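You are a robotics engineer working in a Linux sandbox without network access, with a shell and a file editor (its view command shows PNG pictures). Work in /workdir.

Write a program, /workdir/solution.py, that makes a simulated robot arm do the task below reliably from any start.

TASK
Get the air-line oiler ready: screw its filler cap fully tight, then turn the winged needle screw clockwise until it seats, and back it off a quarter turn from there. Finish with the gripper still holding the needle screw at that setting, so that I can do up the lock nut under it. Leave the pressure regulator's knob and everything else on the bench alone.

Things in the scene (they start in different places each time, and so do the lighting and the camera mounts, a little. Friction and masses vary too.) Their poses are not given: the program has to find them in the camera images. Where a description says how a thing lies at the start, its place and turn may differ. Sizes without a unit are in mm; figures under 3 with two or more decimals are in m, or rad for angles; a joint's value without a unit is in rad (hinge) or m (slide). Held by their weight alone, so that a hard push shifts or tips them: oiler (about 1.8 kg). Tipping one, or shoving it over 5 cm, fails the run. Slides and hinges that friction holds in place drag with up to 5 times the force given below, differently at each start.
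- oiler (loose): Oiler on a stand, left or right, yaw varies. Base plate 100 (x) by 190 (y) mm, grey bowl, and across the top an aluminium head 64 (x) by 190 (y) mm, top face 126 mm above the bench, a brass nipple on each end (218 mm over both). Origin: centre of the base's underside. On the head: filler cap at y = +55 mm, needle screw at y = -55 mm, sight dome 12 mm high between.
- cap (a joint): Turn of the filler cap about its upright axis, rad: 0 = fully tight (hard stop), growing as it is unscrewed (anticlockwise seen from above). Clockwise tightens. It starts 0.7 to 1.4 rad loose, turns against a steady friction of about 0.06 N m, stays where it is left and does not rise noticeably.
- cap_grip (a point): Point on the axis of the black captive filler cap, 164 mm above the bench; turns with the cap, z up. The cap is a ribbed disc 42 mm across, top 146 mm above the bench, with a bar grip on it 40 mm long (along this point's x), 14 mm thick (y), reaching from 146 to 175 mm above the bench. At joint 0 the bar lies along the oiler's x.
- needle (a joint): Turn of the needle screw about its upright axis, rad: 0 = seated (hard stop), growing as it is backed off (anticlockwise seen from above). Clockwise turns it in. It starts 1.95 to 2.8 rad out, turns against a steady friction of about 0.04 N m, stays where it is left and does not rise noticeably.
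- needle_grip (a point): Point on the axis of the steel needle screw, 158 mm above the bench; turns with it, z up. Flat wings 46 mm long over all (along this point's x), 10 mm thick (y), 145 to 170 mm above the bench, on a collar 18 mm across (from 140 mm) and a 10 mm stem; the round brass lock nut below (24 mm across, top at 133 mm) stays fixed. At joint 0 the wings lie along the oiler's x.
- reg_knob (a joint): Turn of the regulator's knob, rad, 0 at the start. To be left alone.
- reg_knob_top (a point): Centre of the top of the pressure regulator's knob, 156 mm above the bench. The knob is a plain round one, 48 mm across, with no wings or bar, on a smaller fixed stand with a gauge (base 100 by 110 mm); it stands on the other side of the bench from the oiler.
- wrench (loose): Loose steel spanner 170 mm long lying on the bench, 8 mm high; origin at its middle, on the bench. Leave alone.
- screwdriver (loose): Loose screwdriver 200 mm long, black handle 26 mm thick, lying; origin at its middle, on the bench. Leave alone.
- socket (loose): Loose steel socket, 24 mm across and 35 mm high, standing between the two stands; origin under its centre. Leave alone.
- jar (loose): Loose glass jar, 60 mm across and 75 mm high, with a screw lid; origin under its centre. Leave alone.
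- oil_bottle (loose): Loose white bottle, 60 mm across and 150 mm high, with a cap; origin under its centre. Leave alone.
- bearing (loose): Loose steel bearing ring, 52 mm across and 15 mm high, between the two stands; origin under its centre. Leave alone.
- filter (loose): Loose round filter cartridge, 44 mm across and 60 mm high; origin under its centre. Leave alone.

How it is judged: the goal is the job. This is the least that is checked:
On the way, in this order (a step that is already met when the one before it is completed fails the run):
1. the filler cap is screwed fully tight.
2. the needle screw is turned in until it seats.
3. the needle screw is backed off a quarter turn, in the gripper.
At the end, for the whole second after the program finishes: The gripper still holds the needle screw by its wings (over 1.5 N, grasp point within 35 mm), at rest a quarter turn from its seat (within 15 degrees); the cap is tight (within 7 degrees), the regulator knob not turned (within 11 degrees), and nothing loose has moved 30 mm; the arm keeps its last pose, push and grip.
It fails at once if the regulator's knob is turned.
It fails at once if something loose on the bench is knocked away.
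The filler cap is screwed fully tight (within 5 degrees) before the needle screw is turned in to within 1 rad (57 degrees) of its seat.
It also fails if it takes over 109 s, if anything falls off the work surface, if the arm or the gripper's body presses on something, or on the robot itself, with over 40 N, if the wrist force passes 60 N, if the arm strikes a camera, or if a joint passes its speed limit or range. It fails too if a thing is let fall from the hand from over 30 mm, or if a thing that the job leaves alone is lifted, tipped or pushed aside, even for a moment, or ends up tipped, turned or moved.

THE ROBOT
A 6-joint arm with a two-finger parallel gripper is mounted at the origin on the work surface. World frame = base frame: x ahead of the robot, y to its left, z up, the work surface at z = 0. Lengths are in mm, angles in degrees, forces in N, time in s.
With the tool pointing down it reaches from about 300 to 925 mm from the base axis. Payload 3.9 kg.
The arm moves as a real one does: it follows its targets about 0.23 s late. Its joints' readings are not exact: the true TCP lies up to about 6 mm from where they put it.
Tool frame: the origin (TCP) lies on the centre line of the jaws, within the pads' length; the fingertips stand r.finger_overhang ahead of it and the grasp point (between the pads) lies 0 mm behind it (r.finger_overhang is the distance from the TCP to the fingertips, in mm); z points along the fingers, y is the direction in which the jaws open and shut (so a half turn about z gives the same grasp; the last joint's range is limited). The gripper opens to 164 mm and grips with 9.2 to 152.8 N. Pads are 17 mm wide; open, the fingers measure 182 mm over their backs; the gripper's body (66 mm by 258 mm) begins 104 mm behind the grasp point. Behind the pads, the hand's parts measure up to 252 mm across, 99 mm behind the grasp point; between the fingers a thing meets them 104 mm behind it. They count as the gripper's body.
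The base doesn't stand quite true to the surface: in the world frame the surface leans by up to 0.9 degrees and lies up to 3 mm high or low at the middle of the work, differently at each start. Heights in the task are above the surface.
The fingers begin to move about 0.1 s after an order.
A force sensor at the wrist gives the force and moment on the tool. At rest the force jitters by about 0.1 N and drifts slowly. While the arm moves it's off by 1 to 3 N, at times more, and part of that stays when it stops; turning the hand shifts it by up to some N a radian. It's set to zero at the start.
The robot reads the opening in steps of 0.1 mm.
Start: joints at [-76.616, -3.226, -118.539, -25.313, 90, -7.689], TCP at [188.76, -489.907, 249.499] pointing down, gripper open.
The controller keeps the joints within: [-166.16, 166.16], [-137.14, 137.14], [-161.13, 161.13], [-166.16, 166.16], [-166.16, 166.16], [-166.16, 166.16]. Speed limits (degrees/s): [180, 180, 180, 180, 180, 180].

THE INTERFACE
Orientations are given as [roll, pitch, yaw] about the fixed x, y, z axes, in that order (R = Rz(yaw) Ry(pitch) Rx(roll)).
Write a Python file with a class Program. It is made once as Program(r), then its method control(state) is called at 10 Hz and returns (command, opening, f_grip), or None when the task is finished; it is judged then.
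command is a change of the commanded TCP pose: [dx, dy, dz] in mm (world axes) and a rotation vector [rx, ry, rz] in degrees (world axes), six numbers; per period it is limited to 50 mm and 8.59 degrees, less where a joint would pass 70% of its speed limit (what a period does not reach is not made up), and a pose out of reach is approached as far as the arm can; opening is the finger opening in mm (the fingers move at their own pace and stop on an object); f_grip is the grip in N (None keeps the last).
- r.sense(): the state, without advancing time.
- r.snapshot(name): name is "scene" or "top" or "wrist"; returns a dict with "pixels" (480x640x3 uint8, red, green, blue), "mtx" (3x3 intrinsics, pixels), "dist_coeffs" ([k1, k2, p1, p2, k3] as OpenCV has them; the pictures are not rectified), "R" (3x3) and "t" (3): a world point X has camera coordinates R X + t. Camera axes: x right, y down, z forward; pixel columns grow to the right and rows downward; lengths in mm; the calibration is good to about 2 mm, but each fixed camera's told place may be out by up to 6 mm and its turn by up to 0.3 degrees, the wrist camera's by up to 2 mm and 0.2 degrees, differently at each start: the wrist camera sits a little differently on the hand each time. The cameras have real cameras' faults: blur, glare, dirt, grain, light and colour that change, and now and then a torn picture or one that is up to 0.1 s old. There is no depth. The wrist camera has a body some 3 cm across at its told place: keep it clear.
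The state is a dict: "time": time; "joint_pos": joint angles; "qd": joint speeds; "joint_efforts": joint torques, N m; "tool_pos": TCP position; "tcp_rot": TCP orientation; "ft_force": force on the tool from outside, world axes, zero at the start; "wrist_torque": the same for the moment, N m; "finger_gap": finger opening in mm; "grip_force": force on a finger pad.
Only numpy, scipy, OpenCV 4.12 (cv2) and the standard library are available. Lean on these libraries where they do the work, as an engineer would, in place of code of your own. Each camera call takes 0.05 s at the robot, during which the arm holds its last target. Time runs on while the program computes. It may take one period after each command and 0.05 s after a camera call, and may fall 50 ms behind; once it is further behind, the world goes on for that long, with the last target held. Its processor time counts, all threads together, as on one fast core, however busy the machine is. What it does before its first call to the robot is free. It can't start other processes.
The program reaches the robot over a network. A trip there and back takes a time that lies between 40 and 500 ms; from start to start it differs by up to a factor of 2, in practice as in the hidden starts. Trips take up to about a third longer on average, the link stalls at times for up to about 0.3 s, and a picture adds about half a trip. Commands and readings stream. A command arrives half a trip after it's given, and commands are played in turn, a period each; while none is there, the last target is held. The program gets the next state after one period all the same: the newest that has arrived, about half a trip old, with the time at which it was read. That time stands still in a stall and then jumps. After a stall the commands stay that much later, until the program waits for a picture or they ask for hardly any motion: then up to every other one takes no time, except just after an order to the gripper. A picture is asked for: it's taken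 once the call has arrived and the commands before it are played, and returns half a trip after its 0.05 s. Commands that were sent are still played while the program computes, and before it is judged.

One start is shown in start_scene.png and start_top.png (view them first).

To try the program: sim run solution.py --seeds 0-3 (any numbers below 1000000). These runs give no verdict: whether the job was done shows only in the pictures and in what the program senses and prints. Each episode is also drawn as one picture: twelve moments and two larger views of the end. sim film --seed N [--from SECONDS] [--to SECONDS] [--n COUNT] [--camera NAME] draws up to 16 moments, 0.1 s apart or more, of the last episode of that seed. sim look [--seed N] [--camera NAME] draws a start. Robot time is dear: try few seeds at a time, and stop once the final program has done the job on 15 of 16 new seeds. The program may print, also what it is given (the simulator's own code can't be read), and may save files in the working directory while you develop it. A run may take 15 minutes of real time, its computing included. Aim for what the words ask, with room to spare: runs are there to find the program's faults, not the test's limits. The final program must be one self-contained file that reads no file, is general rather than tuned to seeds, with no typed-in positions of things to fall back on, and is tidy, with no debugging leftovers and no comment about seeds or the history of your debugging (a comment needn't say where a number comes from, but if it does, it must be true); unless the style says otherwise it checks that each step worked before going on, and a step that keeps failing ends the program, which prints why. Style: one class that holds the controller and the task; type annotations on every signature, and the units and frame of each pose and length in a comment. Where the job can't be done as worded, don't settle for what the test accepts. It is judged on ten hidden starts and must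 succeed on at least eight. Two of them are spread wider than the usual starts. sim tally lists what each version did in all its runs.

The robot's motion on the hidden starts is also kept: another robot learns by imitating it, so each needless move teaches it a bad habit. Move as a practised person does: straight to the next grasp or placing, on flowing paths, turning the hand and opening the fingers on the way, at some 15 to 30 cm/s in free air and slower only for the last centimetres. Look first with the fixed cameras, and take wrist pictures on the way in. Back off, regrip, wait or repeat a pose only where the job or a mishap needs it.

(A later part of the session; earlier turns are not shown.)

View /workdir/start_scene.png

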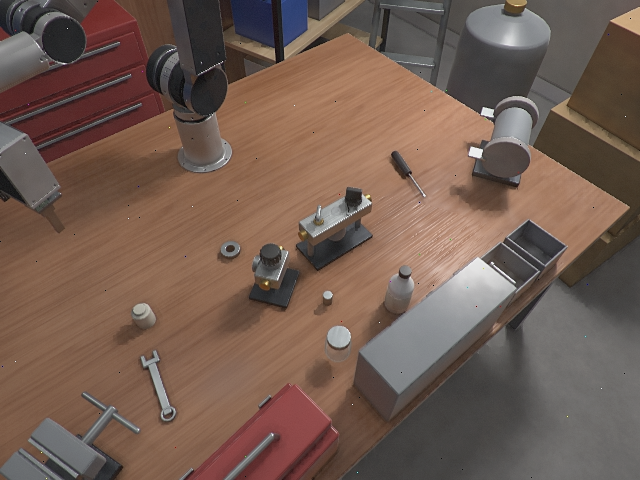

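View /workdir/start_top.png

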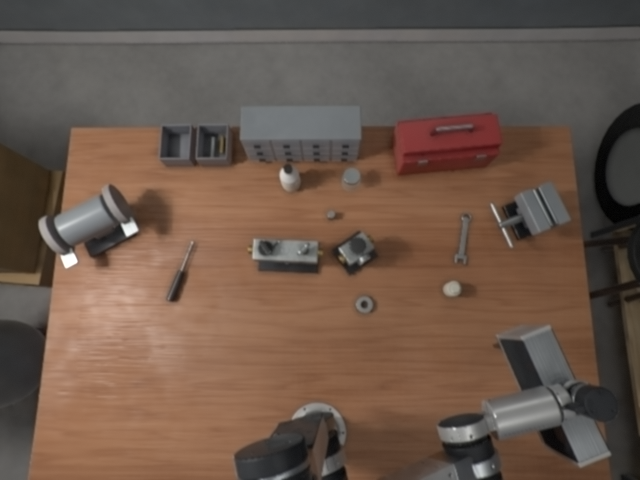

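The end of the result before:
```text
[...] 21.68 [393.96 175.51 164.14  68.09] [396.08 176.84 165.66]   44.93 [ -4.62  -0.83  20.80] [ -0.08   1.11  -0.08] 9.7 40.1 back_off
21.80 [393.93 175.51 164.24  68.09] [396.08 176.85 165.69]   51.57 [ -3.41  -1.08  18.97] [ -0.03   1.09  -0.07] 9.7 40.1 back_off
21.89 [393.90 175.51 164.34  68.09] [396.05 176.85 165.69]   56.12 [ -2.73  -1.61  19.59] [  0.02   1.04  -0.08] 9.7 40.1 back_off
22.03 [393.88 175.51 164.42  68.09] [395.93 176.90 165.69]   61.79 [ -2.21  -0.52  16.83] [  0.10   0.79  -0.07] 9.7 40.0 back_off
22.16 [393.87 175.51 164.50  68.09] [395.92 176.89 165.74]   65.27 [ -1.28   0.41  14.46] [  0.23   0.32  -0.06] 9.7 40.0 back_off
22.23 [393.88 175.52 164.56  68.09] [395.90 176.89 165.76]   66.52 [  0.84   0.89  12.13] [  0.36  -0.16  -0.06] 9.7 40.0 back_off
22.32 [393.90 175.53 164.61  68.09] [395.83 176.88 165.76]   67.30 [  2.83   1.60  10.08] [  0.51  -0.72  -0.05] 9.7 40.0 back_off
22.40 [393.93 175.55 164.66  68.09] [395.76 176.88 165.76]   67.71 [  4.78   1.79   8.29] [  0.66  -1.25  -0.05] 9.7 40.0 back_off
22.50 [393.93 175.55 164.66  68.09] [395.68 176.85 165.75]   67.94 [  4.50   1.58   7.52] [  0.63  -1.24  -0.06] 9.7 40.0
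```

```bash
cd /workdir; cat > dev/a12.py <<'E'
import pickle,glob,sys,numpy as np
np.set_printoptions(precision=3,suppress=True,linewidth=200)
for f in sorted(glob.glob('dev/data/%s_*'%sys.argv[1])):
    L=pickle.load(open(f,'rb'))['log']
    on=np.array([s['grip_force']>15 for s,*_ in L]); ed=np.flatnonzero(np.diff(np.r_[0,on,0])).reshape(-1,2)
    for a,b in ed:
        s0=L[a-2][0]; p=s0['tool_pos']; r=np.hypot(*p[:2]); e=p[:2]/r; B=np.array([[e[0],e[1],0],[-e[1],e[0],0],[0,0,1]])
        off=s0['tool_pos']-L[a-8][1][:3] if 0 else 0
        idx=[i for i in range(a+1,b-1) if 'go_' not in L[i-5][3]]
        D=np.array([B@(L[i][0]['tool_pos']-L[i-5][1][:3]) for i in idx])
        def ld(s): m=s['wrist_torque']; return np.array([-m[1]/.25,m[0]/.25,s['ft_force'][2]])
        F=np.array([B@(ld(L[i][0])-ld(s0)) for i in idx])
        F2=np.array([B@(L[i][0]['ft_force']-s0['ft_force']) for i in idx])
        X=np.c_[F,np.ones(len(F))]; C=np.linalg.lstsq(X,D)[0].T
        print(f[-10:],'r=%.0f'%r,s0['joint_pos'][1:4],'meanF',F.mean(0),F2.mean(0),'meanD',D.mean(0),'res',(D-X@C.T).std(0)); print(C)
        if len(sys.argv)>2:
            for i,d,ff in list(zip(idx,D,F))[::2]: print('   %.2f'%L[i][0]['time'],B@(L[i][0]['tool_pos']-p),d,ff,L[i][0]['joint_efforts'][:5]-s0['joint_efforts'][:5])
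E
python3 dev/a12.py b v
```

```text
190065.pkl r=548 [   7.082 -123.905  -41.003] meanF [-0.798  0.889  8.474] [-0.396  0.216  8.474] meanD [ 1.234 -0.171  1.567] res [0.058 0.049 0.106]
[[ 0.164 -0.043  0.159  0.058]
 [-0.063 -0.006 -0.035  0.083]
 [ 0.152  0.123  0.098  0.745]]
   7.24 [ 0.013  0.069 -0.181] [0.11  0.126 0.841] [-3.354  1.743  4.402] [-0.056  2.121 -0.7   -0.035 -0.169]
   7.45 [ 0.342  0.025 -0.199] [0.439 0.081 1.156] [-6.571  2.699 10.481] [-0.065  4.939 -1.685  0.388 -0.165]
   7.65 [ 0.615  0.017 -0.212] [0.726 0.062 1.217] [-6.938  2.851 12.242] [-0.054  5.843 -2.363  0.68  -0.187]
   7.83 [ 0.83  -0.002 -0.179] [1.008 0.015 1.369] [-4.945  2.718 11.003] [ 0.044  5.294 -3.123  0.956 -0.197]
   8.03 [ 0.925 -0.045 -0.167] [ 1.199 -0.067  1.452] [-2.844  1.963 10.233] [ 0.173  5.058 -3.416  1.369 -0.197]
   8.21 [ 1.018 -0.084 -0.17 ] [ 1.373 -0.144  1.517] [0.244 0.039 6.988] [ 0.321  4.12  -3.925  1.778 -0.194]
   8.42 [ 1.12  -0.169 -0.169] [ 1.537 -0.265  1.588] [ 3.354 -1.162  5.267] [ 0.508  3.267 -4.465  2.186 -0.087]
   8.62 [ 1.212 -0.281 -0.139] [ 1.66  -0.399  1.7  ] [ 4.936 -1.669  4.448] [ 0.65   2.935 -4.851  2.437  0.003]
   8.83 [ 1.242 -0.324 -0.182] [ 1.673 -0.437  1.77 ] [ 4.792 -1.81   5.193] [ 0.711  3.244 -5.11   2.546  0.06 ]
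   8.93 [ 1.241 -0.303 -0.173] [ 1.618 -0.399  1.91 ] [2.451 0.058 7.554] [ 0.695  3.922 -5.016  2.416  0.066]
   9.22 [ 1.332 -0.266 -0.172] [ 1.638 -0.337  2.049] [-0.436  1.408 10.628] [ 0.616  5.635 -5.199  2.239  0.019]
   9.44 [ 1.489 -0.212 -0.176] [ 1.744 -0.271  2.163] [ 0.691  1.62  10.674] [ 0.527  5.675 -5.28   2.605 -0.113]
190065.pkl r=611 [  14.991 -114.41   -39.415] meanF [-2.517 -0.432 12.697] [-2.291 -1.67  12.697] meanD [ 1.593 -0.456  1.654] res [0.124 0.057 0.135]
[[ 0.141 -0.076  0.166 -0.186]
 [ 0.012  0.088  0.01  -0.508]
 [ 0.048 -0.051  0.042  1.219]]
   14.73 [-0.001 -0.536 -0.154] [ 0.117 -0.546  0.917] [-1.763 -0.274  2.403] [ 0.936  1.351 -0.645  0.045  0.79 ]
   14.93 [ 0.133 -0.51  -0.235] [ 0.252 -0.521  1.17 ] [-7.863 -0.284  9.915] [ 1.259  5.206 -1.262  0.059  0.964]
   15.18 [ 0.477 -0.52  -0.226] [ 0.602 -0.527  1.261] [-8.221 -0.062 12.483] [ 1.251  6.442 -2.15   0.447  0.885]
   15.37 [ 0.552 -0.514 -0.21 ] [ 0.721 -0.515  1.413] [-8.429 -0.019 13.036] [ 1.231  6.711 -2.349  0.536  0.877]
   15.53 [ 0.614 -0.545 -0.199] [ 0.891 -0.542  1.504] [-8.541 -0.226 13.285] [ 1.222  6.945 -2.494  0.593  0.89 ]
   15.77 [ 0.64  -0.575 -0.222] [ 1.032 -0.572  1.533] [-8.291 -1.792 12.972] [ 1.099  6.96  -2.869  0.768  0.897]
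   15.99 [ 0.656 -0.644 -0.219] [ 1.164 -0.639  1.586] [-8.526 -2.055 14.009] [ 1.473  6.255 -3.337  0.983  0.885]
   16.16 [ 0.662 -0.662 -0.233] [ 1.288 -0.649  1.614] [-8.74  -2.112 15.455] [ 1.551  5.587 -3.707  1.153  0.894]
   16.33 [ 0.647 -0.7   -0.256] [ 1.388 -0.659  1.637] [-9.087 -1.899 16.788] [ 1.546  4.82  -4.124  1.301  0.891]
   16.57 [ 0.668 -0.662 -0.285] [ 1.528 -0.592  1.648] [-9.623 -1.28  19.062] [ 1.325  3.757 -4.702  1.511  0.894]
   16.76 [ 0.661 -0.657 -0.285] [ 1.643 -0.559  1.663] [-10.209  -0.386  20.086] [ 1.109  2.897 -5.133  1.691  0.89 ]
   16.93 [ 0.685 -0.644 -0.268] [ 1.794 -0.521  1.688] [-10.451   0.417  21.89 ] [ 0.904  1.966 -5.564  1.874  0.863]
   17.16 [ 0.594 -0.586 -0.292] [ 1.839 -0.447  1.648] [-10.239   0.785  20.274] [ 0.665  2.296 -5.573  1.893  0.771]
   17.38 [ 0.466 -0.495 -0.303] [ 1.853 -0.355  1.616] [-9.485  1.035 20.765] [ 0.455  2.076 -5.604  1.976  0.67 ]
   17.56 [ 0.376 -0.395 -0.296] [ 1.907 -0.262  1.584] [-8.11   1.075 20.005] [ 0.345  1.643 -5.69   2.112  0.614]
   17.72 [ 0.316 -0.374 -0.278] [ 1.986 -0.253  1.58 ] [-6.62   1.116 19.246] [ 0.286  1.103 -5.793  2.251  0.562]
   17.87 [ 0.277 -0.344 -0.247] [ 2.074 -0.237  1.587] [-4.643  0.481 16.797] [ 0.227  0.282 -5.951  2.435  0.558]
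   18.18 [ 0.117 -0.382 -0.246] [ 2.019 -0.29   1.572] [-0.     0.241 13.314] [ 0.391 -1.463 -6.394  2.899  0.57 ]
   18.37 [ 0.028 -0.4   -0.268] [ 2.013 -0.322  1.542] [ 0.208 -0.02  13.324] [ 0.558 -1.49  -6.419  2.897  0.557]
   18.58 [ 0.061 -0.389 -0.171] [ 2.095 -0.314  1.657] [ 1.815  0.236 11.908] [ 0.742 -1.914 -6.605  3.121  0.52 ]
   18.77 [ 0.049 -0.482 -0.21 ] [ 2.09  -0.409  1.66 ] [ 3.05  -1.501  9.502] [ 1.199 -1.915 -6.782  3.093  0.505]
   18.99 [ 0.076 -0.553 -0.197] [ 2.108 -0.48   1.721] [ 4.602 -1.253  9.008] [ 1.675 -1.693 -6.633  3.324  0.503]
   19.18 [ 0.105 -0.602 -0.208] [ 2.105 -0.531  1.777] [ 6.958 -1.858  6.548] [ 1.974 -1.129 -6.604  3.451  0.508]
   19.32 [ 0.095 -0.611 -0.185] [ 2.046 -0.522  1.881] [ 6.654 -1.709  7.063] [ 1.894 -0.448 -6.502  3.378  0.51 ]
   19.54 [ 0.145 -0.589 -0.173] [ 2.023 -0.481  1.987] [ 6.803 -1.354  6.47 ] [ 1.841  0.912 -6.379  3.302  0.52 ]
   19.74 [ 0.114 -0.605 -0.187] [ 1.898 -0.474  2.083] [ 6.696 -0.617  6.694] [ 1.783  2.607 -6.085  3.101  0.506]
   19.93 [ 0.133 -0.568 -0.203] [ 1.827 -0.415  2.087] [ 6.268 -0.259  5.942] [ 1.709  4.497 -5.802  2.93   0.476]
   20.13 [ 0.208 -0.567 -0.232] [ 1.808 -0.398  1.991] [ 6.534 -0.104  6.309] [ 1.665  4.735 -5.211  3.233  0.432]
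   20.37 [ 0.264 -0.533 -0.201] [ 1.77  -0.358  1.958] [6.319 0.094 7.299] [ 1.633  5.209 -4.1    3.619  0.403]
   20.54 [ 0.253 -0.519 -0.217] [ 1.669 -0.342  1.878] [6.821 0.065 7.176] [ 1.677  5.776 -2.901  3.977  0.37 ]
193449.pkl r=516 [   2.552 -128.244  -40.815] meanF [-6.271 -2.483 14.794] [-5.556 -3.488 14.794] meanD [ 1.263 -0.784  1.387] res [0.056 0.123 0.145]
[[ 0.142 -0.052  0.136  0.005]
 [-0.046  0.118 -0.061  0.117]
 [ 0.029  0.006  0.078  0.43 ]]
   9.43 [ 0.048 -0.348 -0.358] [ 0.277 -0.253  0.244] [ 0.736 -1.029  1.402] [ 1.042  0.964 -0.702  0.448  0.304]
   9.62 [ 0.179 -0.343 -0.407] [ 0.408 -0.247  0.862] [-6.555  0.081  9.973] [ 1.496  4.388 -1.883  0.381  0.438]
   9.82 [ 0.55  -0.392 -0.435] [ 0.76  -0.307  1.263] [-5.97  -0.702 11.319] [ 1.548  5.219 -3.132  1.023  0.441]
   10.02 [ 0.786 -0.476 -0.47 ] [ 1.008 -0.38   1.375] [-7.058 -1.884 14.431] [ 1.514  6.181 -3.702  1.202  0.503]
   10.22 [ 0.849 -0.682 -0.429] [ 1.162 -0.588  1.494] [-7.117 -2.854 14.526] [ 1.451  6.471 -4.002  1.34   0.754]
   10.38 [ 0.817 -0.881 -0.47 ] [ 1.218 -0.773  1.513] [-7.535 -3.448 15.306] [ 1.992  6.264 -4.233  1.429  0.948]
   10.60 [ 0.763 -1.185 -0.514] [ 1.264 -1.048  1.507] [-9.957 -3.998 18.059] [ 2.386  5.53  -4.614  1.47   1.21 ]
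   10.80 [ 0.764 -1.33  -0.505] [ 1.365 -1.151  1.552] [-10.073  -4.241  19.485] [ 2.641  4.682 -4.988  1.653  1.284]
   11.03 [ 0.777 -1.433 -0.512] [ 1.487 -1.205  1.568] [-10.878  -4.185  21.381] [ 2.7    3.526 -5.467  1.843  1.282]
   11.21 [ 0.814 -1.399 -0.488] [ 1.653 -1.114  1.595] [-9.874 -3.58  21.383] [ 2.35   2.161 -5.889  2.111  1.284]
   11.43 [ 0.84  -1.435 -0.509] [ 1.8   -1.1    1.574] [-4.858 -2.413 17.09 ] [ 2.099  0.441 -6.583  2.543  1.182]
   11.62 [ 0.886 -1.392 -0.452] [ 1.982 -1.008  1.603] [-2.    -2.43  15.416] [ 1.515 -1.289 -6.891  2.982  1.14 ]
   11.82 [ 0.799 -1.336 -0.478] [ 2.037 -0.904  1.54 ] [ 0.265 -2.153 13.95 ] [ 1.509 -2.058 -7.001  3.185  0.974]
193449.pkl r=433 [  -8.979 -139.525  -40.551] meanF [-3.413 -1.245 14.314] [-2.982 -2.112 14.314] meanD [ 1.636 -0.13   1.644] res [0.093 0.066 0.097]
[[ 0.173 -0.     0.153  0.033]
 [ 0.054  0.148  0.024 -0.1  ]
 [ 0.07  -0.097  0.118  0.079]]
   16.96 [ 0.16  -0.137 -0.09 ] [ 0.151 -0.154  0.418] [-2.947 -0.092  5.185] [ 0.071  2.021 -1.033  0.313  0.235]
   17.08 [ 0.35  -0.185 -0.114] [ 0.342 -0.202  1.061] [-7.095 -0.103 10.662] [ 0.078  3.976 -1.889  0.447  0.244]
   17.29 [ 0.659 -0.246 -0.193] [ 0.639 -0.258  1.071] [-8.447 -0.653 13.831] [ 0.071  5.001 -2.777  0.806  0.236]
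   17.56 [ 0.857 -0.273 -0.166] [ 0.899 -0.286  1.206] [-9.027 -0.429 15.836] [-0.015  5.602 -3.325  1.02   0.243]
   17.69 [ 0.893 -0.286 -0.153] [ 1.041 -0.295  1.28 ] [-8.215 -0.303 15.438] [-0.098  5.454 -3.556  1.143  0.25 ]
   17.95 [ 0.918 -0.277 -0.156] [ 1.188 -0.277  1.314] [-5.136 -0.79  13.258] [-0.377  3.981 -4.112  1.574  0.244]
   18.10 [ 0.959 -0.304 -0.138] [ 1.352 -0.299  1.351] [-3.238 -1.594 11.579] [-0.513  2.802 -4.485  1.843  0.254]
   18.32 [ 1.018 -0.333 -0.101] [ 1.52  -0.323  1.418] [-0.6   -2.72  10.535] [-0.716  1.245 -4.972  2.216  0.278]
   18.56 [ 1.033 -0.406 -0.103] [ 1.602 -0.383  1.462] [ 1.685 -3.352  8.206] [-0.951  0.404 -5.378  2.526  0.364]
   18.72 [ 1.043 -0.453 -0.095] [ 1.645 -0.401  1.533] [ 2.192 -3.675  8.191] [-1.151  0.437 -5.541  2.629  0.428]
   18.96 [ 0.998 -0.533 -0.15 ] [ 1.6   -0.44   1.553] [ 1.884 -4.048  8.699] [-1.521  1.383 -5.613  2.656  0.538]
   19.12 [ 1.064 -0.56  -0.081] [ 1.642 -0.419  1.716] [ 0.68  -3.992  9.82 ] [-1.786  2.512 -5.782  2.474  0.582]
   19.35 [ 1.025 -0.674 -0.14 ] [ 1.574 -0.48   1.751] [-0.169 -4.329 10.329] [-2.209  4.446 -5.436  2.476  0.721]
   19.52 [ 1.051 -0.752 -0.12 ] [ 1.574 -0.502  1.863] [-2.21  -4.294 12.439] [-2.559  5.084 -5.507  2.397  0.802]
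   19.76 [ 1.026 -0.79  -0.19 ] [ 1.543 -0.482  1.871] [-4.825 -4.152 15.251] [-3.054  5.851 -5.626  2.277  0.9  ]
   19.93 [ 1.05  -0.885 -0.201] [ 1.574 -0.516  1.936] [-5.949 -4.279 16.226] [-3.468  6.387 -5.61   2.272  0.961]
   20.15 [ 1.128 -0.752 -0.187] [ 1.696 -0.325  1.993] [-5.139 -1.451 16.262] [-4.01   6.425 -5.788  2.378  0.799]
   20.34 [ 1.138 -0.686 -0.202] [ 1.781 -0.201  2.   ] [-5.066 -1.25  16.762] [-4.523  5.83  -6.027  2.477  0.751]
   20.53 [ 1.153 -0.607 -0.213] [ 1.875 -0.078  2.004] [-6.304 -0.616 18.539] [-4.974  4.88  -6.395  2.56   0.667]
   20.76 [ 1.156 -0.575 -0.221] [ 1.949 -0.027  2.009] [-5.655 -0.283 19.601] [-4.747  3.814 -6.724  2.748  0.521]
   20.94 [ 1.234 -0.522 -0.171] [2.103 0.042 2.062] [-4.908 -0.017 19.051] [-4.893  2.821 -7.007  2.913  0.397]
   21.14 [ 1.201 -0.43  -0.207] [2.158 0.141 2.015] [-4.3    0.316 19.182] [-5.075  1.401 -7.323  3.089  0.282]
   21.35 [ 1.214 -0.355 -0.222] [2.248 0.219 1.982] [-4.44   0.759 20.111] [-5.212 -0.095 -7.671  3.25   0.166]
   21.53 [ 1.18  -0.243 -0.248] [2.28 0.33 1.94] [-4.721  1.188 20.379] [-5.285 -0.519 -7.715  3.357  0.062]
   21.68 [ 1.163 -0.18  -0.227] [2.323 0.387 1.944] [-4.218  1.341 20.842] [-5.341 -0.744 -7.667  3.458 -0.006]
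   21.89 [ 1.133 -0.152 -0.2  ] [2.358 0.403 1.856] [-3.776  1.589 19.632] [-5.333 -1.117 -7.377  3.704 -0.09 ]
   22.16 [ 1.031 -0.063 -0.152] [2.319 0.476 1.699] [-0.794  1.206 14.498] [-5.294 -2.919 -6.223  4.598 -0.149]
   22.32 [ 0.952 -0.039 -0.129] [2.299 0.479 1.52 ] [ 3.432  0.511 10.122] [-5.228 -4.107 -5.645  4.91  -0.154]
```

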